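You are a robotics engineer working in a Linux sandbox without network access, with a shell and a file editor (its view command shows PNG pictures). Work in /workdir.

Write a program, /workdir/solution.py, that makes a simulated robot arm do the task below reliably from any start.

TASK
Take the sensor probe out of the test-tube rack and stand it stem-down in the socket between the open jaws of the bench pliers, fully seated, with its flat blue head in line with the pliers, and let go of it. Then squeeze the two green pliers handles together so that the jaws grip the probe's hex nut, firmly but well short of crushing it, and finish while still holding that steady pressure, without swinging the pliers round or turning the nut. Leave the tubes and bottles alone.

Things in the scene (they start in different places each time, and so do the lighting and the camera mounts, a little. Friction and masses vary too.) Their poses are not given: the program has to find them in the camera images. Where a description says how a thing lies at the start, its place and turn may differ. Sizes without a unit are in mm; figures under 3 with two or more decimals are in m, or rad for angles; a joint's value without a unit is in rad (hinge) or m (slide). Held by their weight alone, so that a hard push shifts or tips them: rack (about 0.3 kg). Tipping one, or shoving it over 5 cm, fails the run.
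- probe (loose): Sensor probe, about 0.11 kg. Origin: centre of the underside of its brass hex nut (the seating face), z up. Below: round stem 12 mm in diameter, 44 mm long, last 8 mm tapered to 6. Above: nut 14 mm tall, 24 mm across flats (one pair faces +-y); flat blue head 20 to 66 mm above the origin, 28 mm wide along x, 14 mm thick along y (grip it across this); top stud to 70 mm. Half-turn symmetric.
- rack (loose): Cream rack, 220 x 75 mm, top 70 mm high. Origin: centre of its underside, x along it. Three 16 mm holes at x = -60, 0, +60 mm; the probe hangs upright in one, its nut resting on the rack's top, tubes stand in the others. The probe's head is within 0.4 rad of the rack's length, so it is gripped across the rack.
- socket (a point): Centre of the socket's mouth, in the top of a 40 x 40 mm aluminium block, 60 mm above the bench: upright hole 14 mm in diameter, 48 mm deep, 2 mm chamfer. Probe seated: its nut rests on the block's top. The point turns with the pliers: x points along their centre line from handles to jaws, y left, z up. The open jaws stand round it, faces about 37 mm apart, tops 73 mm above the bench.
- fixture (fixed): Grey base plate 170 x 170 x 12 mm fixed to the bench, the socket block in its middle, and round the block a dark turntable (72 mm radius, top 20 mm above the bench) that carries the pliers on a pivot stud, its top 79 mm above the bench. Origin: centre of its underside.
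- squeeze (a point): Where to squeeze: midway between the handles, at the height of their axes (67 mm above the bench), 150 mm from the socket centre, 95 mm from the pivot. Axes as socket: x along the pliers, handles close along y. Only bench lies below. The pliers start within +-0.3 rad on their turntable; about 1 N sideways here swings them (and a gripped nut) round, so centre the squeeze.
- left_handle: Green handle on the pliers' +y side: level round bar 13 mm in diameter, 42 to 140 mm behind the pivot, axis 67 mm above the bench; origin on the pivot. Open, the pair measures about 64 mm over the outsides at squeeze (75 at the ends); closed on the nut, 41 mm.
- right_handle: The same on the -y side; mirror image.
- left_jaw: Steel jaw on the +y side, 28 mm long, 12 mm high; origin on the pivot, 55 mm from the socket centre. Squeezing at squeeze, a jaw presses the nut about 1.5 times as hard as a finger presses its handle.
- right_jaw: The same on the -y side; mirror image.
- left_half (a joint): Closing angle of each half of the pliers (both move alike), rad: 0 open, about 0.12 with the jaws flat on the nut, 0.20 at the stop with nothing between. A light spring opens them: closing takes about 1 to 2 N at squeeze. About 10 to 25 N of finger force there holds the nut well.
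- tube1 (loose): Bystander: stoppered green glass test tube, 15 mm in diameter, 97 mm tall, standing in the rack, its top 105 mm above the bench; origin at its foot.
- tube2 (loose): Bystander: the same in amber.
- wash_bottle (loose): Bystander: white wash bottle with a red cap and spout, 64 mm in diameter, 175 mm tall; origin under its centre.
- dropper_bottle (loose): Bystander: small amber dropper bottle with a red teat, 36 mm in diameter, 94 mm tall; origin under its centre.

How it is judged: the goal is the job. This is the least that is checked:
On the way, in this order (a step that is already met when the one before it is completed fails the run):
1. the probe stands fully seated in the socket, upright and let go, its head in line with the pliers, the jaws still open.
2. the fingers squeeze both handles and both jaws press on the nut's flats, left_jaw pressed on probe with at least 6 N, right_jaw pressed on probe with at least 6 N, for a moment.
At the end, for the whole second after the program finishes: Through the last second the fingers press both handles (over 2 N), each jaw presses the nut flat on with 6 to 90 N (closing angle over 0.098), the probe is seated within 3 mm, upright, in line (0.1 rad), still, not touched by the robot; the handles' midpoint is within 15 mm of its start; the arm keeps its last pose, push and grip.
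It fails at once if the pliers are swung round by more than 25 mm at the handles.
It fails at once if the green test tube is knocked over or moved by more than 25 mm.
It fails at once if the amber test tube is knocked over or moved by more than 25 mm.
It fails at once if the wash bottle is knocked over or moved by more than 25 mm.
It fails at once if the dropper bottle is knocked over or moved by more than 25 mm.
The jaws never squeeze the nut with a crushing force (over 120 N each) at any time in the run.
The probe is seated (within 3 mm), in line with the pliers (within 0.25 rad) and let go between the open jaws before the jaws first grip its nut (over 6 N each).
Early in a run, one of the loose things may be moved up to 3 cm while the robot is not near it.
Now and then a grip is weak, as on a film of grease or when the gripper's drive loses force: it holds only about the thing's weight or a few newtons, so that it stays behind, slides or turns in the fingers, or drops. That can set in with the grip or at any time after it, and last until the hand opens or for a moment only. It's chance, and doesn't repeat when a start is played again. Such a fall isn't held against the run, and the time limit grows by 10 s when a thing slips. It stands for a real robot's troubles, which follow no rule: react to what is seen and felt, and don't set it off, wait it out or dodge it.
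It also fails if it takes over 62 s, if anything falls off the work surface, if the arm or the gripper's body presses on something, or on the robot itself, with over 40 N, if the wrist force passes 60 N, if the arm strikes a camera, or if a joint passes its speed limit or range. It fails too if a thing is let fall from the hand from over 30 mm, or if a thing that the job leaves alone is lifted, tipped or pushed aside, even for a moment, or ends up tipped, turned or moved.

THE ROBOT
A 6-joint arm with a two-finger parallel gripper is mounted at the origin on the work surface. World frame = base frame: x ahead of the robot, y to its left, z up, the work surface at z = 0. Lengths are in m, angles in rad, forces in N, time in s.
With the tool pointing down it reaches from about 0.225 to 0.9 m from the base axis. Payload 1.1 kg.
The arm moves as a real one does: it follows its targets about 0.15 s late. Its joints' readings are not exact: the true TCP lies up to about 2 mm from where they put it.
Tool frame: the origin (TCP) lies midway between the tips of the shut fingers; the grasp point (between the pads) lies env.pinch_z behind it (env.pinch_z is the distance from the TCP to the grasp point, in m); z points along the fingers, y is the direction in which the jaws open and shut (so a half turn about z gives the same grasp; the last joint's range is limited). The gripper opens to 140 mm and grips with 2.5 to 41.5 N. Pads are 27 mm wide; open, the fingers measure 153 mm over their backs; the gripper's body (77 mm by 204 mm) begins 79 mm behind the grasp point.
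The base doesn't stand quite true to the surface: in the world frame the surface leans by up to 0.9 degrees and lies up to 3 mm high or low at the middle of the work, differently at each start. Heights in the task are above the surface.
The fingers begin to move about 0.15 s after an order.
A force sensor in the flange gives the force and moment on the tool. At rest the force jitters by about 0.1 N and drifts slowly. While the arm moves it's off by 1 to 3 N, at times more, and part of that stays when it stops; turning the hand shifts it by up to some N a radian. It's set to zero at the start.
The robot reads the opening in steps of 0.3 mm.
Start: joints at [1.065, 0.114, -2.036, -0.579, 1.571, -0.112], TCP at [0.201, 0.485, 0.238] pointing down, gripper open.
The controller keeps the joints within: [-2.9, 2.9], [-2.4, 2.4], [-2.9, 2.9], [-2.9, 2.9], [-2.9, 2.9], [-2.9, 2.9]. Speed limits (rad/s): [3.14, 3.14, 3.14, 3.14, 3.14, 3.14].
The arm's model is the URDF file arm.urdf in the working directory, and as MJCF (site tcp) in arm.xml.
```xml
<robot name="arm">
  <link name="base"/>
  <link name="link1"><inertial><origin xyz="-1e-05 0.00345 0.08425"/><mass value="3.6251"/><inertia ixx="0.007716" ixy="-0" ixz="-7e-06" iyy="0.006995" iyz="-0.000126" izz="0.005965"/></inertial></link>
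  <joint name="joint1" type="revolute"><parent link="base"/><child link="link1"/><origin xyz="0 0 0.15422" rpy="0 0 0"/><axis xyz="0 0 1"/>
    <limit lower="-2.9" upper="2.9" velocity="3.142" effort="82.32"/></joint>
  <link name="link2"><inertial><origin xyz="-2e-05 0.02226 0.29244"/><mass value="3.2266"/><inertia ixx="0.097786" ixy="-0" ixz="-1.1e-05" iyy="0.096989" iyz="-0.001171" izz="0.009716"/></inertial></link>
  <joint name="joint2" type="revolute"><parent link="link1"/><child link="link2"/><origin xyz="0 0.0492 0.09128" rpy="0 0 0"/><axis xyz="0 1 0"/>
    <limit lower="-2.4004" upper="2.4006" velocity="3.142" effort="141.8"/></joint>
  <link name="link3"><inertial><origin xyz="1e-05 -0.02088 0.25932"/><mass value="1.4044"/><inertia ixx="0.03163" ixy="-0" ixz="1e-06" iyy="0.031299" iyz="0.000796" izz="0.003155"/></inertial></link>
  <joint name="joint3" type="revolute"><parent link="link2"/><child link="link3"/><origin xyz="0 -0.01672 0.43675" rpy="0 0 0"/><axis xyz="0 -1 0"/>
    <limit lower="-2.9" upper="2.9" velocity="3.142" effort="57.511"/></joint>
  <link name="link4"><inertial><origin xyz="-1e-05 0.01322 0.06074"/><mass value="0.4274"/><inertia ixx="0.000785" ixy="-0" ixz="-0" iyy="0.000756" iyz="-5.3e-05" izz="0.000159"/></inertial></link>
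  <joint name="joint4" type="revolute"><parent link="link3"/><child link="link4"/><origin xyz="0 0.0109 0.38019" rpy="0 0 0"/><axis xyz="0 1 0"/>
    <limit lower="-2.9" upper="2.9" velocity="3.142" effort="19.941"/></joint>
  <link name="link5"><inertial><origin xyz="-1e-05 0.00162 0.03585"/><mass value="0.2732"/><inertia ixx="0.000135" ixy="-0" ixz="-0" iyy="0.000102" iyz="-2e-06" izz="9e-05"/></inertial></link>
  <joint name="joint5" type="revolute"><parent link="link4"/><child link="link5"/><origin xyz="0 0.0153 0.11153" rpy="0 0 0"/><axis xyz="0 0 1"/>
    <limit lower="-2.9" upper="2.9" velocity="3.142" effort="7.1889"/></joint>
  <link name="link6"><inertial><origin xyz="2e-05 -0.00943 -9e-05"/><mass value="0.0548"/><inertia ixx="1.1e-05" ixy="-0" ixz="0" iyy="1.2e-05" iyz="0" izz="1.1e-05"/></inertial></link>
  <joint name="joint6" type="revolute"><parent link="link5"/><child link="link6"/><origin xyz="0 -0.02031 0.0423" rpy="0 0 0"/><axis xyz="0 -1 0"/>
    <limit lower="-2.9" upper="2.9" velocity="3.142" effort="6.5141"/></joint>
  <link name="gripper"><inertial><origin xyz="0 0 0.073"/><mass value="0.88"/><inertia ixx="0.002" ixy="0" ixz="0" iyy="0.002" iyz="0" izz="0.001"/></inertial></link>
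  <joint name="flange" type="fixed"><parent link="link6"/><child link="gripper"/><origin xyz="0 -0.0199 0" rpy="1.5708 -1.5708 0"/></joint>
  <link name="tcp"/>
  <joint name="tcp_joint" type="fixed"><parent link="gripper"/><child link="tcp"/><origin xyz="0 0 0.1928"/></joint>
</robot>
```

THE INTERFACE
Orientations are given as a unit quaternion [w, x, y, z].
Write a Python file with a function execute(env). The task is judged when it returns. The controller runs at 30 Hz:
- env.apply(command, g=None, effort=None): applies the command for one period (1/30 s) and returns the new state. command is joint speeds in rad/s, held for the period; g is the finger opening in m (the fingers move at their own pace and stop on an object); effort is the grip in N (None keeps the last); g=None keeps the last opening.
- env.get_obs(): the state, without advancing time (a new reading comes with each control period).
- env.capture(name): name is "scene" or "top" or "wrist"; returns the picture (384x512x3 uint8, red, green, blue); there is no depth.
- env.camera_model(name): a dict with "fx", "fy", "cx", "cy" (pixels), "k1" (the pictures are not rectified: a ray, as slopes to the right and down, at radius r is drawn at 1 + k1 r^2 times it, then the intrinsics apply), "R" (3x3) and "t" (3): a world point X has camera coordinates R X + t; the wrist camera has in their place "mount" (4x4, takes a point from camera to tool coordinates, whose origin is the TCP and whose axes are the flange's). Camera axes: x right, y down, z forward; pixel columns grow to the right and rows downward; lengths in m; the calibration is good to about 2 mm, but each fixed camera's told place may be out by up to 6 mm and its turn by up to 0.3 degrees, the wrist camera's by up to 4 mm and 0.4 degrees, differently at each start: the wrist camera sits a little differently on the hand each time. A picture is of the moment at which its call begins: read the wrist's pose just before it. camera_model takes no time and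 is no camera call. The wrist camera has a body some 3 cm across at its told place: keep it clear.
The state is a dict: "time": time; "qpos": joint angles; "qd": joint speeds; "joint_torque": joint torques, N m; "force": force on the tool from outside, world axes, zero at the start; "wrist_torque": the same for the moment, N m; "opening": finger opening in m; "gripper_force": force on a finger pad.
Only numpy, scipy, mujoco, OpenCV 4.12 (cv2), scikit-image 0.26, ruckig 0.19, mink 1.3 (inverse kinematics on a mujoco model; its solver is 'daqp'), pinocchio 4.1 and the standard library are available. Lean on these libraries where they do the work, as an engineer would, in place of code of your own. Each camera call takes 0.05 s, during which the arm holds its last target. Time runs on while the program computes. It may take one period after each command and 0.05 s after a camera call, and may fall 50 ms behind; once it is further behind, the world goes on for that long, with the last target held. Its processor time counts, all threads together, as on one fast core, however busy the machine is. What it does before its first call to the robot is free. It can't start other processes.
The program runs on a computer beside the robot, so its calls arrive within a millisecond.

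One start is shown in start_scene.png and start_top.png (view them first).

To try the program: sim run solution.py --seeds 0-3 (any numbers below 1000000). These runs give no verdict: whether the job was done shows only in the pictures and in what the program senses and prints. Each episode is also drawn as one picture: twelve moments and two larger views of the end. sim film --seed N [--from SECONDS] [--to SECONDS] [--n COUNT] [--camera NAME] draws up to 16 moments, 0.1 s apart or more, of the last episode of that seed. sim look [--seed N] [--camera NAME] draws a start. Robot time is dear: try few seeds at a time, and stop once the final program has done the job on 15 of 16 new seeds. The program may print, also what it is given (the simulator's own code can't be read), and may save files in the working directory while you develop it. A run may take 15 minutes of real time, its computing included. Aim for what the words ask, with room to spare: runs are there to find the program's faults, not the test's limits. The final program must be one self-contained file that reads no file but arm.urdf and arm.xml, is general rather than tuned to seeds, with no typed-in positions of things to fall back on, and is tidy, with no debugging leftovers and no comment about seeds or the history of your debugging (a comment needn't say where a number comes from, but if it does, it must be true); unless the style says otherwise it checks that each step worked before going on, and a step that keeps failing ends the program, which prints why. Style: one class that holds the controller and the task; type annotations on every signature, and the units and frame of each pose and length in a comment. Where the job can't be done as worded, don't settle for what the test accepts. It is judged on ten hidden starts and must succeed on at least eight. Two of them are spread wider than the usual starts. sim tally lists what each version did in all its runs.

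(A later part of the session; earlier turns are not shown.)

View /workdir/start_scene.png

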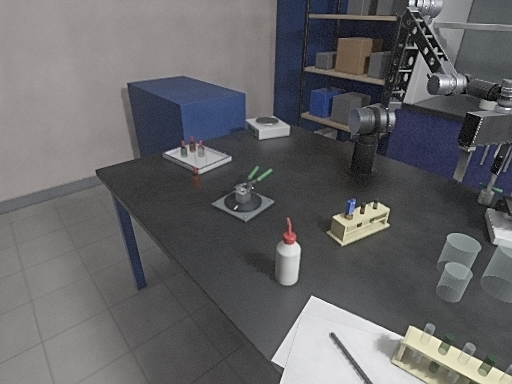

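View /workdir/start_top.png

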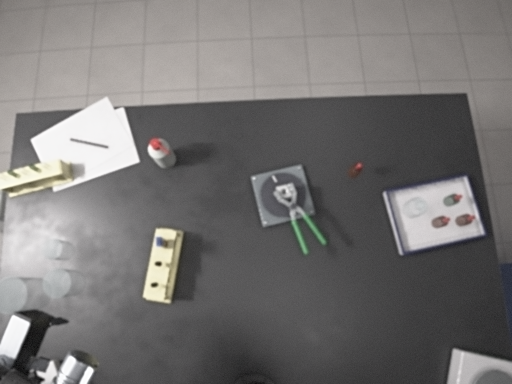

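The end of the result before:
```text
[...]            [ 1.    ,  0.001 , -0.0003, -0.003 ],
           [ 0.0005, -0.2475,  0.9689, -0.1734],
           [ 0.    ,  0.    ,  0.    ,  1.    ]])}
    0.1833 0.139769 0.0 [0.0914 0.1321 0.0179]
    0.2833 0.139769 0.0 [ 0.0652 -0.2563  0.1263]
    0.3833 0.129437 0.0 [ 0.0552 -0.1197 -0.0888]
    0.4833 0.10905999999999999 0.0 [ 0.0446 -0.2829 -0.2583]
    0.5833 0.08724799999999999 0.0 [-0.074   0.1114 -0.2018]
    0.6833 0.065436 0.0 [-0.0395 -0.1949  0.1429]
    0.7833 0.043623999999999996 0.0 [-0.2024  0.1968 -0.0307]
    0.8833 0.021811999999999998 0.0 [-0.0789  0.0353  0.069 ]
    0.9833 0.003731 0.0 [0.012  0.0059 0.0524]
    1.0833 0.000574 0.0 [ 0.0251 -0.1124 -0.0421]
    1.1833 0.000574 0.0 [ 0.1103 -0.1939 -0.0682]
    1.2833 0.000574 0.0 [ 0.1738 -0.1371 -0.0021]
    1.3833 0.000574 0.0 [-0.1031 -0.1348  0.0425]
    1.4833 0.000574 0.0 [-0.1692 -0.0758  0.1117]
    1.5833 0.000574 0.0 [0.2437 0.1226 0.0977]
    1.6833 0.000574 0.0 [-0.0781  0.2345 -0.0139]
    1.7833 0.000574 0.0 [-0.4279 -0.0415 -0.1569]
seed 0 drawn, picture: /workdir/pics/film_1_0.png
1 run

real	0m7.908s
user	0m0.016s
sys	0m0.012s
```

```bash
cd /workdir; cat > e1.py <<'E'
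import numpy as np, pickle, mujoco, cv2
from scipy.spatial.transform import Rotation as Rot
m=mujoco.MjModel.from_xml_path('arm.xml'); d=mujoco.MjData(m)
def fk(q):
    d.qpos[:]=q; mujoco.mj_kinematics(m,d); mujoco.mj_comPos(m,d)
    T=np.eye(4); T[:3,:3]=d.site_xmat[0].reshape(3,3); T[:3,3]=d.site_xpos[0]; return T
def ik(T,q):
    q=q.copy(); J=np.zeros((6,6))
    for i in range(100):
        C=fk(q); e=np.r_[T[:3,3]-C[:3,3],Rot.from_matrix(T[:3,:3]@C[:3,:3].T).as_rotvec()]
        if np.abs(e).max()<1e-6: break
        mujoco.mj_jacSite(m,d,J[:3],J[3:],0); s=np.linalg.solve(J,e); q+=s*min(1,.3/np.abs(s).max())
    return q
def down(p,yaw):
    T=np.eye(4); c,s=np.cos(yaw),np.sin(yaw); T[:3,:3]=[[c,s,0],[s,-c,0],[0,0,-1]]; T[:3,3]=p; return T
def back(c,uv,z):
    x=(np.array(uv,float)-[c['cx'],c['cy']])/c['fx']; u=x.copy()
    for i in range(8): u=x/(1+c['k1']*(u*u).sum(-1,keepdims=True))
    r=np.concatenate([u,np.ones(u.shape[:-1]+(1,))],-1)@c['R']; o=-c['R'].T@c['t']
    return o+r*(z-o[2])/r[...,2:]
def execute(env):
    np.set_printoptions(precision=4,suppress=True)
    qt=env.get_obs()['qpos'].copy(); print(fk(qt))
    log=[];shots=[]
    def go(T,g=None):
        nonlocal qt
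        q1=ik(T,qt); q0=qt.copy(); n=int(30*max(.7,np.abs(q1-q0).max()*1.3))
        for i in range(1,n+16):
            s=min(1,i/n); q=q0+(q1-q0)*s**3*(10-15*s+6*s*s)
            o=env.apply((q-qt)*30,g=g); qt=q; log.append((qt,o))
        print(qt,o['qpos']-qt,fk(o['qpos'])[:3,3]-T[:3,3],o['force'])
        shots.append((fk(o['qpos']),o['opening'],env.capture('wrist')))
    c=env.camera_model('top'); im=env.capture('top'); sc=env.capture('scene'); f=im.astype(int)
    def pts(mask,z):
        P=back(c,np.argwhere(mask)[:,::-1],z); return P[(P[:,0]>.25)&(P[:,0]<.8)&(abs(P[:,1])<.38)]
    b=np.median(pts(f[...,2]-np.maximum(f[...,0],f[...,1])>30,.13),0)
    G=pts(f[...,1]-np.maximum(f[...,0],f[...,2])>30,.067); g=G.mean(0)
    a=np.linalg.svd(G-g,full_matrices=False)[2][0]; a*=np.sign(a[0]); yaw=np.arctan2(a[1],a[0]); s=g+a*.146
    print(b,g,yaw,s)
    go(down([*(s-a*.08)[:2],.22],yaw))
    go(down([*(s-a*.08)[:2],.13],yaw))
    go(down([*s[:2],.16],yaw))
    go(down([*s[:2],.16],yaw+1.2))
    go(down([*s[:2],.16],yaw-1.2),g=.05)
    go(down([*(s-a*.15)[:2],.11],yaw),g=.09)
    go(down([*(s-a*.15)[:2],.22],yaw),g=.0)
    go(down([*b[:2],.22],0),g=.06)
    go(down([*b[:2],.16],0))
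    go(down([*b[:2],.16],1.2))
    go(down([b[0]-.05,b[1],.16],0))
    pickle.dump(dict(cams={n:env.camera_model(n) for n in('top','scene','wrist')},top=im,scene=sc,shots=shots,log=log),open('dev/e1_%d.pkl'%(c['fx']*100),'wb'))
E
time sim run e1.py --seeds 0,2; ls dev; cat > mont.py <<'E'
import pickle,glob,cv2,numpy as np
for k,f in enumerate(sorted(glob.glob('dev/e1_*'))):
    D=pickle.load(open(f,'rb')); I=[s[2] for s in D['shots']]+[D['top']]
    cv2.imwrite(f'm{k}.png',np.vstack([np.hstack(I[i:i+3]) for i in range(0,12,3)])[...,::-1])
E
python mont.py
```

View /workdir/m0.png

View /workdir/m1.png

```text
seed 0: ran (22.98 s)
  peaks (forces smoothed over 0.04 s; joint_speed as a share of its limit): {'wrist_N': 1.22, 'joint_speed': 0.46}
  printed:
    [[ 0.3837  0.9235 -0.0011  0.2011]
     [ 0.9235 -0.3837 -0.002   0.4841]
     [-0.0022 -0.0003 -1.      0.2377]
     [ 0.      0.      0.      1.    ]]
    [0.3866 0.3157 0.13  ] [ 0.4471 -0.123   0.067 ] 0.14970091943539926 [ 0.5914 -0.1012  0.067 ]
    [-0.3295  0.1403 -2.0637 -0.6331  1.5708 -0.4792] [ 0.001  -0.0001  0.0013 -0.0008  0.      0.    ] [0.0009 0.0002 0.0008] [ 7.7205 -5.9311 -0.4403]
    [-0.3295  0.3079 -2.1667 -0.9038  1.5708 -0.4792] [-0.0001 -0.0004  0.0016 -0.0008  0.      0.    ] [ 0.001  -0.0004  0.001 ] [ 7.4365 -6.4362  0.0298]
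    [-0.2675  0.3839 -1.9308 -0.7439  1.5708 -0.4172] [-0.0003 -0.0004  0.0007 -0.001   0.     -0.0001] [ 0.0006 -0.0004  0.0007] [ 7.6187 -6.5947 -0.2425]
    [-0.2675  0.3839 -1.9308 -0.7439  1.5708 -1.6172] [ 0.     -0.      0.0012 -0.0009  0.      0.    ] [ 0.0008 -0.0002  0.0007] [-2.3002  0.4242 -0.1468]
    [-0.2675  0.3839 -1.9308 -0.7439  1.5708  0.7828] [ 0.     -0.      0.0015 -0.0009  0.      0.    ] [ 0.0009 -0.0002  0.0008] [  4.9095 -18.1568   0.16  ]
    [-0.4     0.247  -2.354  -1.0302  1.5708 -0.5497] [ 0.0001  0.0001  0.0015 -0.0007  0.      0.    ] [ 0.0009 -0.0003  0.0006] [ 8.2978 -6.2744  0.078 ]
    [-0.4    -0.002  -2.22   -0.6472  1.5708 -0.5497] [-0.0001  0.0004  0.0007 -0.0011 -0.0001 -0.    ] [ 0.0005 -0.0003  0.0003] [ 7.8382 -6.2531 -0.1509]
    [ 0.5669  0.0856 -2.1271 -0.6419  1.5708  0.5669] [-0.001  -0.0001  0.0012 -0.0009 -0.0002 -0.    ] [ 0.001  -0.      0.0007] [ 8.376  -8.0164 -0.1358]
    [ 0.5669  0.1971 -2.2046 -0.8309  1.5708  0.5669] [ 0.     -0.0005  0.0016 -0.0007 -0.      0.    ] [0.0009 0.0005 0.001 ] [ 8.1334 -8.1345  0.1197]
    [ 0.5669  0.1971 -2.2046 -0.8309  1.5708 -0.6331] [ 0.      0.      0.0013 -0.0008  0.0001  0.    ] [0.0007 0.0005 0.0006] [-0.4662  0.1462  0.1857]
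    [ 0.6258  0.1226 -2.2996 -0.8513  1.5708  0.6258] [-0.      0.0001  0.0013 -0.0008  0.0001 -0.    ] [0.0007 0.0005 0.0006] [ 8.4725 -7.8737 -0.1566]
seed 2: ran (22.22 s)
  peaks (forces smoothed over 0.04 s; joint_speed as a share of its limit): {'wrist_N': 2.91, 'joint_speed': 0.46}
  printed:
    [[ 0.3837  0.9235 -0.0005  0.2013]
     [ 0.9235 -0.3837 -0.0009  0.4846]
     [-0.001  -0.0001 -1.      0.2383]
     [ 0.      0.      0.      1.    ]]
    [0.6151 0.3235 0.13  ] [ 0.4518 -0.0986  0.067 ] -0.5692466342461595 [ 0.5748 -0.1773  0.067 ]
    [-0.3706  0.1406 -2.0632 -0.6331  1.5708  0.1986] [ 0.001  -0.0001  0.0002 -0.0008  0.     -0.    ] [0.0004 0.0004 0.0003] [-3.9808 -0.9538  0.0713]
    [-0.3706  0.3082 -2.1662 -0.9036  1.5708  0.1986] [-0.0001 -0.0004  0.0003 -0.0008  0.     -0.    ] [ 0.0004 -0.0002  0.0005] [-3.7623 -1.5052  0.4715]
    [-0.3969  0.3866 -1.9266 -0.7423  1.5708  0.1723] [ 0.0001 -0.0004 -0.0005 -0.001   0.      0.0001] [0.     0.0001 0.0002] [-3.5981 -1.0021  0.0901]
    [-0.3969  0.3866 -1.9266 -0.7423  1.5708 -1.0277] [-0.0001 -0.     -0.     -0.0009  0.     -0.    ] [ 0.0002 -0.0002  0.0001] [-0.9161 -1.0471  0.1066]
    [-0.3969  0.3866 -1.9266 -0.7423  1.5708  1.3723] [-0.0001 -0.      0.0002 -0.0009  0.      0.    ] [ 0.0003 -0.0002  0.0002] [-4.6793  1.7419 -0.511 ]
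    [-0.3402  0.2448 -2.3575 -1.0314  1.5708  0.2291] [-0.0001  0.0002  0.0003 -0.0007  0.      0.    ] [ 0.0003 -0.0001  0.0001] [-3.7413 -1.3226  0.1408]
    [-0.3402 -0.005  -2.223  -0.6472  1.5708  0.2291] [-0.      0.0004 -0.0005 -0.0011  0.     -0.    ] [ 0.     -0.     -0.0003] [-3.0715 -1.1102 -0.551 ]
    [ 0.3997  0.4841 -1.5771 -0.4904  1.5708  0.3997] [-0.0007 -0.0004 -0.0005 -0.0009 -0.0001 -0.0001] [ 0.0002 -0.0004  0.0002] [-2.461  -1.6904 -0.0498]
    [ 0.3997  0.557  -1.6413 -0.6275  1.5708  0.3997] [-0.0006 -0.0004  0.0003 -0.0008 -0.0001 -0.    ] [ 0.0005 -0.0003  0.0005] [-2.3534 -1.4862 -0.3846]
    [ 0.3997  0.557  -1.6413 -0.6275  1.5708 -0.8003] [ 0.      0.0001  0.0001 -0.0008 -0.      0.    ] [0.0002 0.0001 0.0001] [ 0.0152 -0.2115  0.1547]
    [ 0.4297  0.4764 -1.7796 -0.6852  1.5708  0.4297] [-0.      0.0001  0.0001 -0.0008 -0.     -0.    ] [0.0002 0.0001 0.0001] [-2.1794 -1.8795 -0.1771]
seed 0 drawn, picture: /workdir/pics/film_3_0.png
seed 2 drawn, picture: /workdir/pics/film_3_2.png
2 run
e0.pkl
e1_37688.pkl

real	0m30.167s
user	0m0.009s
sys	0m0.018s
```

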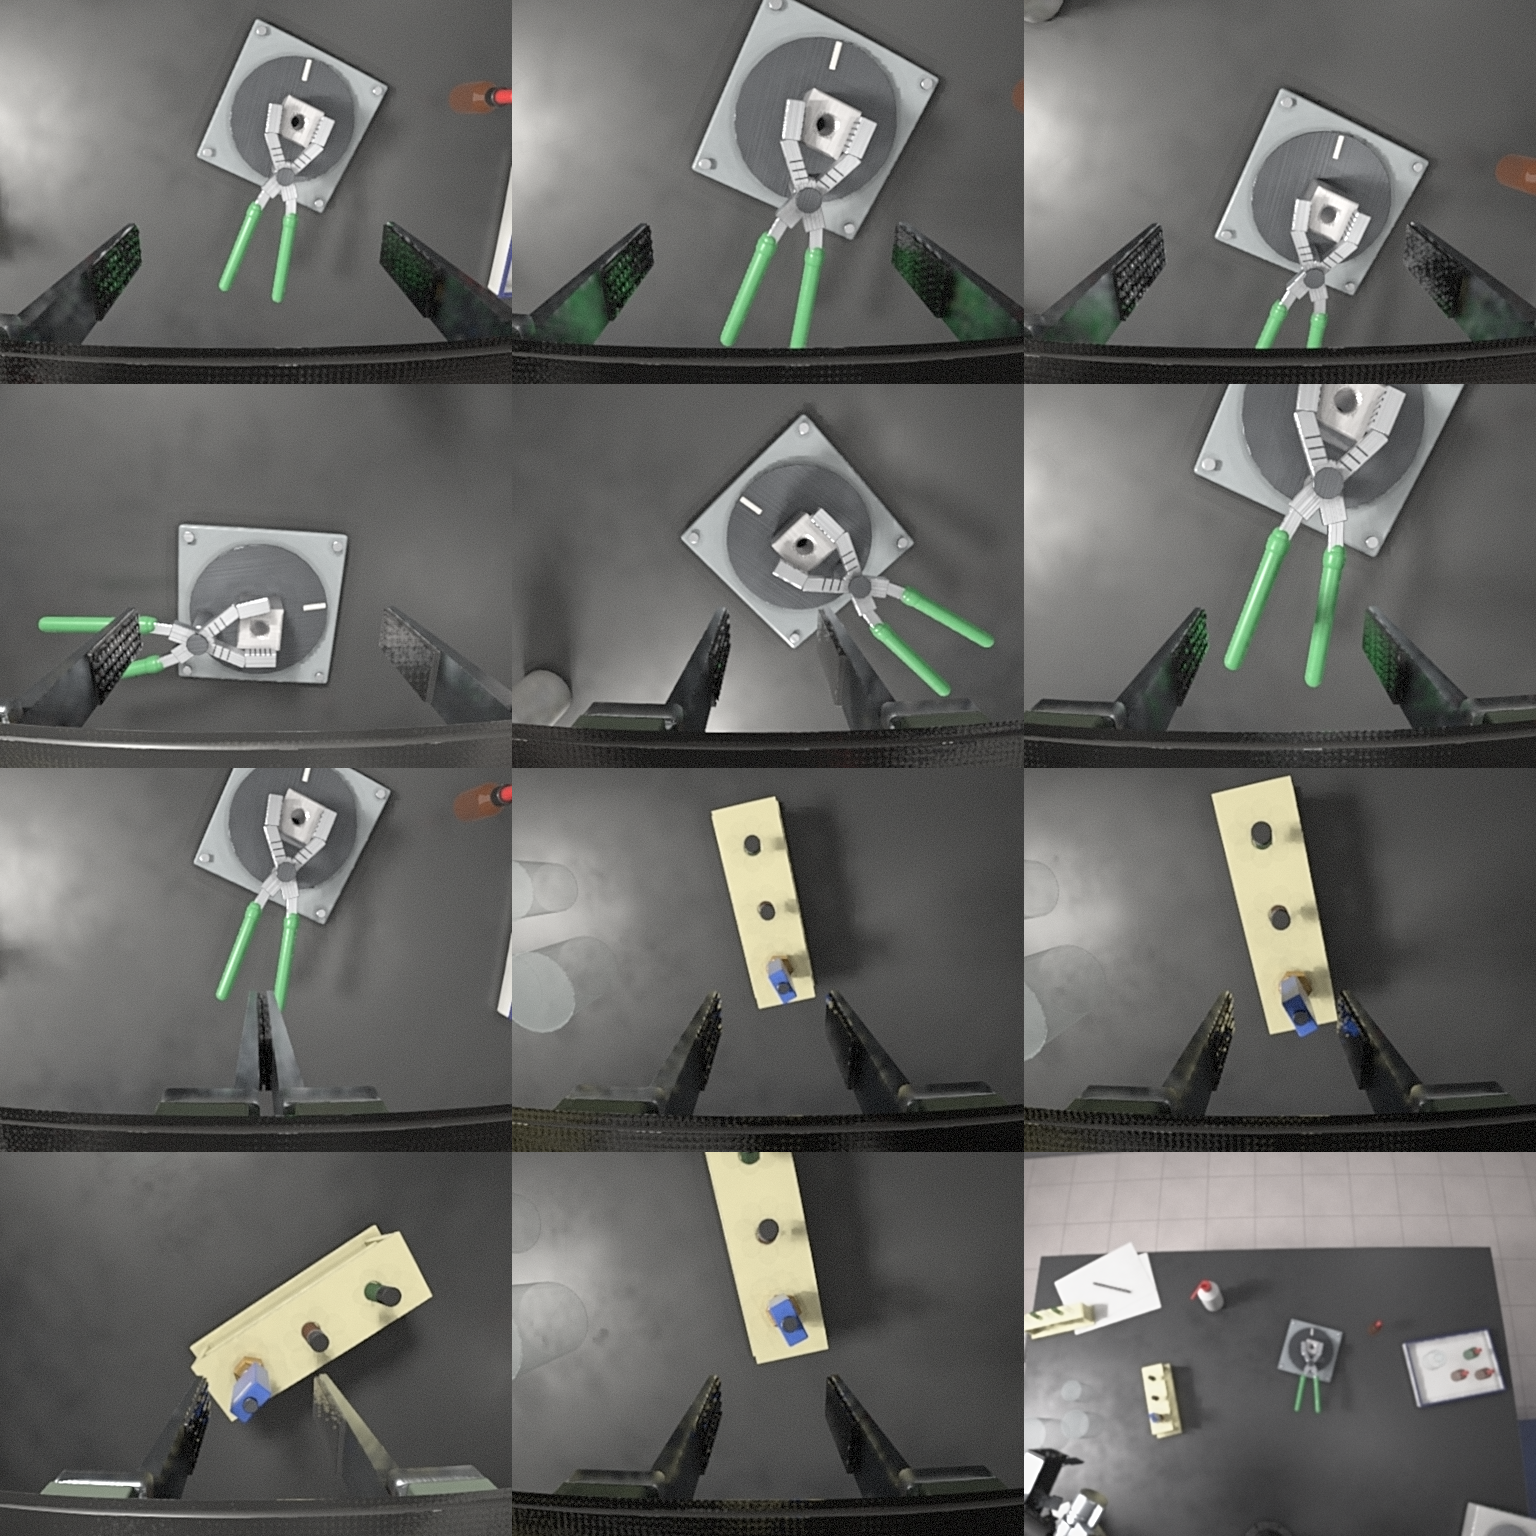

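```text
The path /workdir/m1.png does not exist. Please provide a valid path.
```

```bash
cd /workdir; python -c "
import cv2,numpy as np
m=cv2.imread('m0.png')
def c(x,y,r=64): return cv2.resize(m[y-r:y+r,x-r:x+r],(512,512),interpolation=cv2.INTER_CUBIC)
cv2.imwrite('m.png',np.vstack([np.hstack([c(822,150),c(245,630),c(820,560)]),np.hstack([c(1298,1005,40),c(250,1390,40),c(788,1320,40)]),np.hstack([c(1300,560),c(1310,1365),c(1160,1400)])]))"
```

View /workdir/m.png

View /workdir/pics/film_3_2.png

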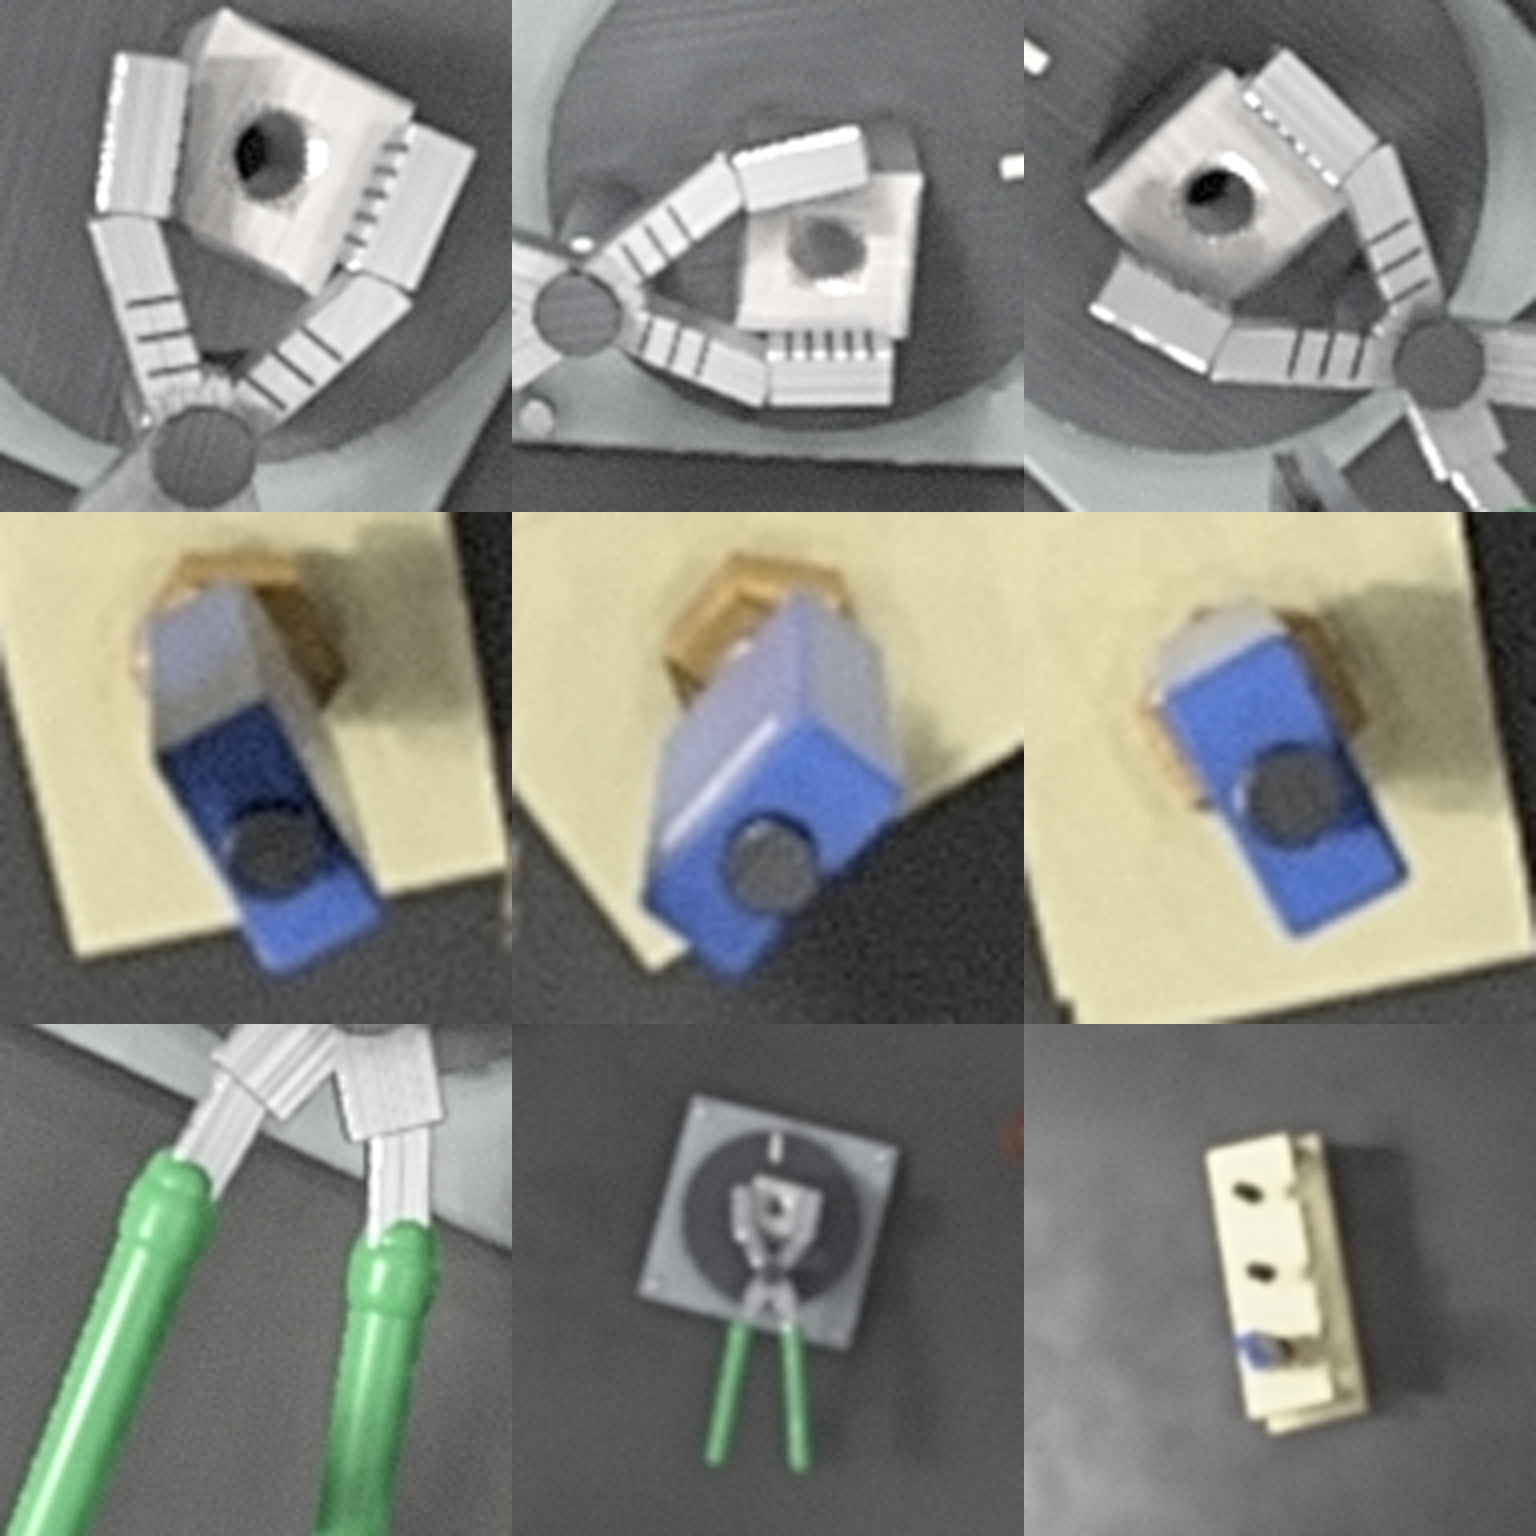

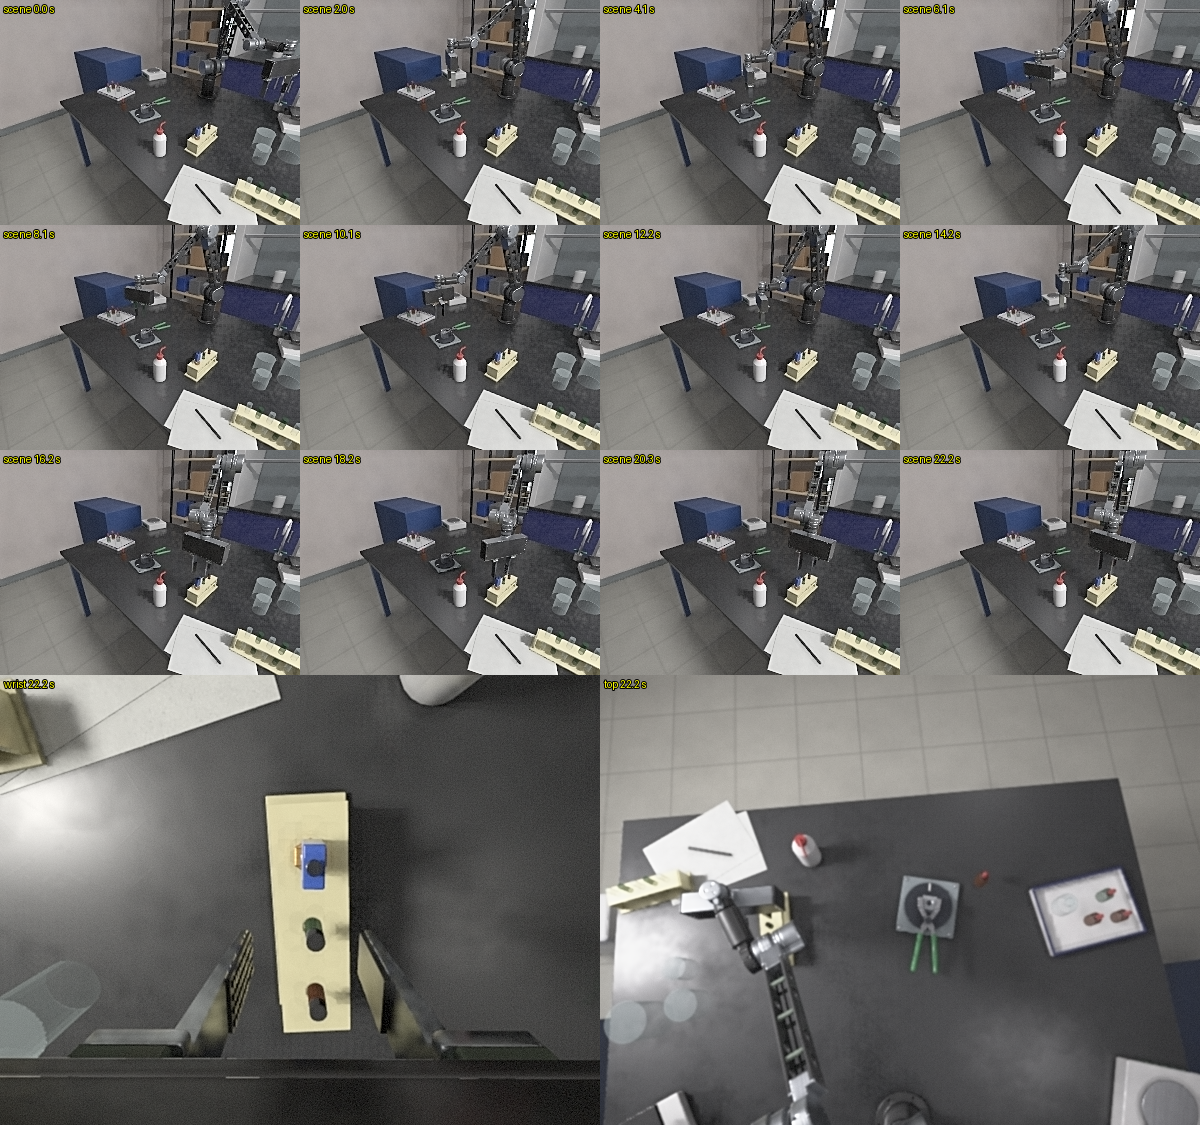

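```bash
cd /workdir; cat > vis.py <<'E'
"""Seat the sensor probe in the socket of the bench pliers, then squeeze the pliers on its nut.

Units are m, rad, N and s throughout; picture coordinates are px (column, row).
A pose is a 4x4 matrix that takes points from a thing's frame to the world frame, unless
its comment names another. The frames:
  world   the robot's base: x ahead, y left, z up.
  tool    at the TCP: z along the fingers, y the way they shut, x towards the wrist camera.
  probe   under the centre of the nut: z from stem to head, y across the flat of the head.
  pliers  on the bench under the socket: x from handles to jaws, z up.
"""
from __future__ import annotations

import itertools
from typing import Any, Callable, Iterator

import cv2
import mink
import mujoco
import numpy as np
from ruckig import InputParameter, Ruckig, Trajectory
from scipy.optimize import least_squares
from scipy.spatial import ConvexHull
from scipy.spatial.transform import Rotation

Array = np.ndarray
View = dict[str, Any]  # a picture and the camera that took it, see make_view
Edges = tuple[Array, Array]  # points (m) on a thing's visible edges and unit tangents, its own frame

DT = 1 / 30  # s, control period
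UP = np.array([0.0, 0.0, 1.0])

# Pliers frame, m.
TURNTABLE_RADIUS, TURNTABLE_Z = 0.072, 0.020
SOCKET_RADIUS, SOCKET_Z, CHAMFER = 0.007, 0.060, 0.002
PIVOT_RADIUS, PIVOT_X, PIVOT_Z = 0.009, -0.055, 0.079
HANDLE_RADIUS, HANDLE_Z, SQUEEZE_X = 0.0065, 0.067, -0.150
HANDLE_MIDDLE_X = -0.145  # middle of the green part
HANDLE_Y = 0.0255  # an open handle's axis at SQUEEZE_X
HANDLE_SPLAY = 0.12  # rad, between an open handle and the centre line

# Probe frame, m.
STEM_LENGTH, STEM_RADIUS, TAPER_LENGTH = 0.044, 0.006, 0.008
NUT_HEIGHT, NUT_FLATS = 0.014, 0.024
HEAD_BOTTOM, HEAD_TOP, HEAD_WIDTH, HEAD_THICKNESS = 0.020, 0.066, 0.028, 0.014
HEAD_MIDDLE = (HEAD_BOTTOM + HEAD_TOP) / 2
STUD_RADIUS, STUD_TOP = 0.006, 0.070


# ---------------------------------------------------------------- geometry

def unit(v: Array) -> Array:
    """The vector, or each row, scaled to length one."""
    return v / np.linalg.norm(v, axis=-1, keepdims=True)


def pose(position: Any = (0, 0, 0), rotvec: Any = (0, 0, 0)) -> Array:
    """Pose from a position (m) and a rotation vector (rad), both in the parent frame."""
    result = np.eye(4)
    result[:3, :3] = cv2.Rodrigues(np.array(rotvec, float))[0]
    result[:3, 3] = position
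    return result


def pose_from_axes(position: Any, x: Array, z: Array) -> Array:
    """Pose at position (m) with the given z axis and its x axis nearest to x; parent frame."""
    z = unit(z)
    y = unit(np.cross(z, x))
    result = pose(position)
    result[:3, :3] = np.column_stack([np.cross(y, z), y, z])
    return result


def heading(yaw: float) -> Array:
    """Level unit vector at yaw (rad) from the x axis."""
    return np.array([np.cos(yaw), np.sin(yaw), 0.0])


def yaw_of(frame: Array) -> float:
    """Heading (rad) of a pose's x axis in the parent frame."""
    return float(np.arctan2(frame[1, 0], frame[0, 0]))


def half_turn(angle: float) -> float:
    """The angle (rad) brought within a quarter turn of zero by half turns."""
    return (angle + np.pi / 2) % np.pi - np.pi / 2


def transform(frame: Array, points: Any) -> Array:
    """Points (m) taken from a pose's own frame to its parent frame."""
    return np.asarray(points, float) @ frame[:3, :3].T + frame[:3, 3]


def ring(radius: float, z: float, count: int) -> Array:
    """Points (m) evenly spaced on a circle round the z axis, the first towards +x."""
    angles = np.arange(count) * 2 * np.pi / count
    return np.column_stack([radius * np.cos(angles), radius * np.sin(angles), np.full(count, z)])


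# ---------------------------------------------------------------- cameras

def make_view(image: Array, model: dict[str, Any], camera: Array) -> View:
    """Bundle a picture with its lens and its camera's pose (world, m)."""
    rgb = cv2.GaussianBlur(image.astype(np.float32), (0, 0), 0.8)
    red, green, blue = cv2.split(np.log(rgb + 20))
    return {
        "pose": camera,
        "K": np.array([[model["fx"], 0, model["cx"]], [0, model["fy"], model["cy"]], [0, 0, 1]]),
        "k1": model["k1"],
        # Differences of logarithms hardly change with the strength of the light.
        "features": cv2.merge([(red + green + blue) / 3, 1.5 * (blue - red), 2 * green - red - blue]),
        "red": red - np.maximum(green, blue),
        "green": green - np.maximum(red, blue),
        "blue": blue - np.maximum(red, green),
        "brass": np.minimum(2 * (red - green), green - blue),
        "cream": (np.minimum(red, green) - blue - 2 * np.abs(red - green)) * (rgb[..., 1] > 90),
        "clear": np.ones(image.shape[:2], np.uint8),  # 0 where the hand hides the scene
    }


def project(view: View, points: Array) -> Array:
    """Pixels at which points (world, m) appear."""
    local = (points - view["pose"][:3, 3]) @ view["pose"][:3, :3]
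    slopes = local[..., :2] / local[..., 2:]
    slopes = slopes * (1 + view["k1"] * np.sum(slopes**2, axis=-1, keepdims=True))
    return slopes * np.diag(view["K"])[:2] + view["K"][:2, 2]


def rays(view: View, pixels: Array) -> Array:
    """Unit directions (world) in which the pixels look."""
    slopes = cv2.undistortPoints(np.array(pixels, float).reshape(-1, 1, 2), view["K"],
                                 np.array([view["k1"], 0, 0, 0]))[:, 0]
    return unit(np.column_stack([slopes, np.ones(len(slopes))])) @ view["pose"][:3, :3].T


def on_level(view: View, pixels: Array, z: float) -> Array:
    """Points (world, m) where the pixels' rays cross height z (world, m)."""
    origin, directions = view["pose"][:3, 3], rays(view, pixels)
    return origin + directions * (z - origin[2]) / directions[:, 2:]


def triangulate(views: list[View], pixels: list[Array]) -> tuple[Array, float]:
    """The point (world, m) nearest to one ray of each view, and its largest miss (m)."""
    directions = [rays(view, pixel)[0] for view, pixel in zip(views, pixels)]
    across = np.array([np.eye(3) - np.outer(d, d) for d in directions])
    offsets = np.array([a @ view["pose"][:3, 3] for a, view in zip(across, views)])
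    point = np.linalg.lstsq(across.reshape(-1, 3), offsets.ravel(), rcond=None)[0]
    return point, float(np.linalg.norm(across @ point - offsets, axis=1).max())


def blobs(view: View, colour: str, level: float, min_area: int) -> list[Array]:
    """The pixels of each patch whose colour measure passes level, largest patch first."""
    mask = (view[colour] > level).astype(np.uint8) & view["clear"]
    _, labels, stats, _ = cv2.connectedComponentsWithStats(mask)
    found = [np.argwhere(labels[y:y + h, x:x + w] == label)[:, ::-1] + (x, y)
             for label, (x, y, w, h, area) in enumerate(stats) if label and area >= min_area]
    return sorted(found, key=len, reverse=True)


def sample(image: Array, pixels: Array) -> Array:
    """The image interpolated at a grid of pixels (rows x columns x 2); zero outside it."""
    return cv2.remap(image, pixels.astype(np.float32), None, cv2.INTER_LINEAR)


# ---------------------------------------------------------------- fitting models to edges

def match_edges(view: View, frame: Array, edges_of: Callable[[Array], Edges],
                reach: float) -> tuple[Array, Array, Array, float]:
    """Look within reach (px) across each edge of a thing at pose frame for the picture's edge.

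    Returns the matched points (thing's frame, m), the pixels they belong at, the edges' unit
    normals in the picture, and the share of the unhidden points that found a match.
    """
    points, tangents = edges_of(transform(np.linalg.inv(frame), view["pose"][:3, 3]))
    pixels = project(view, transform(frame, points))
    along = unit(project(view, transform(frame, points + 1e-4 * tangents)) - pixels)
    normals = along[:, ::-1] * (1, -1)
    steps = np.arange(-reach - 1, reach + 1.1, 0.5)
    grid = pixels[:, None] + steps[:, None] * normals[:, None]
    profile = sum(sample(view["features"], grid + s * along[:, None]) for s in (-1.5, 0, 1.5)) / 3
    slope = np.linalg.norm(profile[:, 2:] - profile[:, :-2], axis=2)
    before, here, after, steps = slope[:, :-2], slope[:, 1:-1], slope[:, 2:], steps[2:-2]
    peak = (here > before) & (here >= after) & (here > 0.05)
    best = np.argmax(peak * np.sqrt(here) * np.exp(-0.5 * (steps / reach) ** 2), axis=1)
    clear = sample(view["clear"], grid).all(axis=1)
    kept = np.flatnonzero(clear & peak.any(axis=1))
    a, b, c = (values[kept, best[kept]] for values in (before, here, after))
    shift = steps[best[kept]] + 0.25 * (a - c) / (a - 2 * b + c)
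    return (points[kept], pixels[kept] + shift[:, None] * normals[kept], normals[kept],
            len(kept) / max(int(clear.sum()), 10))


def fit(views: list[View], guess: Array, edges_of: Callable[[Array], Edges], spread: list[float],
        reaches: tuple[float, ...]) -> tuple[Array, Array, float]:
    """Refine the pose guess (world, m) until the thing's edges lie on those in the pictures.

    spread says how far off the guess may be: three shifts (m) and three turns (rad) in the thing's
    frame. Six more, in the camera's frame, also free the camera on its mount. Returns the pose,
    the camera's correction (a pose in the camera's frame) and the share of edge points that agree.
    """
    def unpack(x: Array) -> tuple[Array, Array]:
        change = np.append(x * spread, np.zeros(6))
        return guess @ pose(change[:3], change[3:6]), pose(change[6:9], change[9:12])

    def match_all(x: Array, reach: float) -> list[tuple[Array, Array, Array, float]]:
        frame, correction = unpack(x)
        return [match_edges({**view, "pose": view["pose"] @ correction}, frame, edges_of, reach)
                for view in views]

    def residuals(x: Array, matches: list[tuple[Array, Array, Array, float]], scale: float) -> Array:
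        frame, correction = unpack(x)
        misses = np.concatenate([
            np.sum((project({**view, "pose": view["pose"] @ correction}, transform(frame, points))
                    - pixels) * normals, axis=1)
            for view, (points, pixels, normals, _) in zip(views, matches)])
        return np.append(misses / (1 + (misses / scale) ** 2) ** 0.35, x)  # outliers count less

    x = np.zeros(len(spread))
    for reach in reaches:
        x = least_squares(residuals, x, args=(match_all(x, reach), reach / 4), method="lm",
                          ftol=1e-3).x
    return *unpack(x), float(np.mean([match[3] for match in match_all(x, 1.0)]))


def circle_edges(centre: Any, radius: float, count: int) -> Edges:
    """The rim of a level disc; centre and radius in m, the thing's frame."""
    spokes = ring(1.0, 0.0, count)
    return centre + radius * spokes, np.cross(UP, spokes)


def bar_edges(start: Array, end: Array, radius: float, count: int, eye: Array) -> Edges:
    """The two outlines of a round bar as seen from eye; all in m, the thing's frame."""
    axis = unit(end - start)
    side = radius * unit(np.cross(axis, eye - start))
    centres = np.linspace(start, end, count)
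    return np.vstack([centres + side, centres - side]), np.tile(axis, (2 * count, 1))


def join(parts: list[Edges]) -> Edges:
    """Several sets of edges as one."""
    return np.vstack([part[0] for part in parts]), np.vstack([part[1] for part in parts])


# ---------------------------------------------------------------- the pliers

def pliers_edges(eye: Array) -> Edges:
    """Edges of the open pliers and their turntable as seen from eye (pliers frame, m)."""
    rim, tangents = circle_edges((0, 0, TURNTABLE_Z), TURNTABLE_RADIUS, 90)
    uncovered = rim[:, 0] > -0.85 * TURNTABLE_RADIUS
    parts = [(rim[uncovered], tangents[uncovered]),
             circle_edges((PIVOT_X, 0, PIVOT_Z), PIVOT_RADIUS, 24),
             circle_edges((0, 0, SOCKET_Z - CHAMFER), SOCKET_RADIUS, 12)]
    for side in (1, -1):
        middle = np.array([SQUEEZE_X, side * HANDLE_Y, HANDLE_Z])
        half = 0.036 * heading(-side * HANDLE_SPLAY)
        parts.append(bar_edges(middle - half, middle + half, HANDLE_RADIUS, 16, eye))
    return join(parts)


def spot_pliers(view: View) -> Array | None:
    """Rough pliers pose (world, m) from the pair of green bars most like the open handles."""
    best, best_cost = None, 4.0
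    for level in (0.08, 0.14, 0.22):
        bars = []
        for pixels in blobs(view, "green", level, 25):
            points = on_level(view, pixels, HANDLE_Z)
            variances, axes = np.linalg.eigh(np.cov(points.T))
            width, length = np.sqrt(12 * np.abs(variances[1:]))
            if 0.06 < length < 0.14 and width < 0.03:
                bars.append((points.mean(axis=0), axes[:, 2], length))
        for (a, a_axis, a_length), (b, b_axis, b_length) in itertools.combinations(bars, 2):
            b_axis = b_axis * np.copysign(1, a_axis @ b_axis)
            converging = (a_axis - b_axis) @ unit(b - a)
            forward = unit(a_axis + b_axis) * np.copysign(1, converging)
            cost = np.linalg.norm([(np.linalg.norm(b - a) - 2 * HANDLE_Y) / 0.008,
                                   (b - a) @ forward / 0.008,
                                   (abs(converging) - 2 * HANDLE_SPLAY) / 0.08,
                                   (a_length - 0.108) / 0.02, (b_length - 0.108) / 0.02])
            if cost < best_cost:
                origin = (a + b) / 2 - HANDLE_MIDDLE_X * forward - HANDLE_Z * UP
                best, best_cost = pose_from_axes(origin, forward, UP), cost
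    return best

E
cat > t1.py <<'E'
from vis import *
import pickle,time
np.set_printoptions(precision=4,suppress=True,linewidth=150)
D=pickle.load(open('dev/e1_37688.pkl','rb')); c=D['cams']
def fixed(im,m):
    T=np.eye(4);T[:3,:3]=m['R'];T[:3,3]=m['t'];return make_view(im,m,np.linalg.inv(T))
p=spot_pliers(fixed(D['top'],c['top'])); print(p[:3,3],yaw_of(p))
V=[make_view(s[2],c['wrist'],s[0]@c['wrist']['mount']) for s in D['shots']]
for v in V: v['clear'][325:]=0
p=spot_pliers(V[0]); print(p[:3,3],yaw_of(p))
def show(f): return np.r_[f[:3,3]*1000,Rotation.from_matrix(f[:3,:3]).as_rotvec()]
p1,_,s=fit(V[:1],p,pliers_edges,[.01,.01,.003,.003,.003,.05],(10,6,3,2)); print(show(p1),s)
for idx in ([0,1,2,3,4,5,6],[0,1,3,4],[1,3,4],[0,3,4],[0,1,4],[0,1,3]):
    t=time.time(); f,k,s=fit([V[i] for i in idx],p1,pliers_edges,[.01,.01,.005,.008,.008,.05]+[.003]*3+[.004]*3,(10,6,3,2,2)); print(idx,show(f),show(k),s,time.time()-t)
    if len(idx)==7: F,K=f,k
out=[]
for i in range(6):
    v={**V[i],'pose':V[i]['pose']@K}; im=cv2.resize(D['shots'][i][2],None,fx=2,fy=2)
    pts,px,n,s=match_edges(v,F,pliers_edges,2)
    w=transform(np.linalg.inv(F),on_level(v,px,F[2,3]+PIVOT_Z)); m=abs(pts[:,2]-PIVOT_Z)<1e-5; print(i,s,np.median(np.hypot(w[m,0]-PIVOT_X,w[m,1])),show(fit([v],F,pliers_edges,[.01,.01,1e-5,1e-5,1e-5,.05],(3,2))[0]))
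    for q in project(v,transform(F,pts)): cv2.circle(im,tuple(np.round(q*2+.5).astype(int)),1,(255,0,0),-1)
    out.append(im[:,150:850])
cv2.imwrite('m.png',np.vstack([np.hstack(out[:2]),np.hstack(out[4:6])])[...,::-1])
E
python t1.py
```

View /workdir/m.png

```text
[ 0.5885 -0.1409  0.    ] -0.10072224918968821
[ 0.5816 -0.1432 -0.    ] -0.0952120328638967
[ 581.7482 -143.5752   -0.9541    0.0005    0.0002   -0.0954] 0.8971428571428571
[0, 1, 2, 3, 4, 5, 6] [ 583.3669 -144.132    -0.1215    0.01      0.0159   -0.11  ] [-1.4293 -0.5263  0.172   0.0034  0.0049  0.0073] 0.8350676999174037 0.07137584686279297
[0, 1, 3, 4] [ 583.5137 -144.1271   -0.0342    0.009     0.013    -0.1049] [-1.212  -1.0808  0.0515  0.0017  0.0045  0.0036] 0.8236507936507935 0.045394182205200195
[1, 3, 4] [ 583.6103 -144.1612    0.0305    0.0099    0.0146   -0.1039] [-0.6032 -1.2978  0.0293  0.0009  0.0026  0.002 ] 0.801058201058201 0.03437662124633789
[0, 3, 4] [ 583.2764 -144.0474    0.1141    0.0031    0.0057   -0.1019] [-0.8047 -2.2649 -0.1761 -0.0016  0.0029  0.0042] 0.84 0.039072275161743164
[0, 1, 4] [ 583.5098 -143.6015   -0.3881    0.0038    0.0075   -0.1001] [-1.8102 -0.7232  0.0103  0.0021  0.0048  0.0012] 0.8732456909144025 0.03609824180603027
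[0, 1, 3] [ 583.9678 -144.1281   -0.2517    0.0089    0.0081   -0.1005] [-1.1272 -0.893   0.0179  0.0028  0.0051  0.0014] 0.8433304119193691 0.03570103645324707
0 0.9428571428571428 0.009494588449935363 [ 583.0688 -144.0877   -0.1165    0.01      0.0159   -0.1094]
1 0.9814814814814815 0.009511355074025764 [ 583.4946 -144.275    -0.125     0.01      0.0159   -0.1097]
2 0.9649122807017544 0.009716019075275046 [ 583.1592 -144.1916   -0.119     0.0099    0.0159   -0.1127]
3 0.8971428571428571 0.009965255223141515 [ 583.3334 -144.0022   -0.1195    0.01      0.0159   -0.108 ]
4 0.92 0.010074101536661894 [ 583.2918 -144.2252   -0.1214    0.01      0.0159   -0.1115]
5 0.9428571428571428 0.009382137786177015 [ 583.8706 -143.8757   -0.1265    0.01      0.0159   -0.1081]
```

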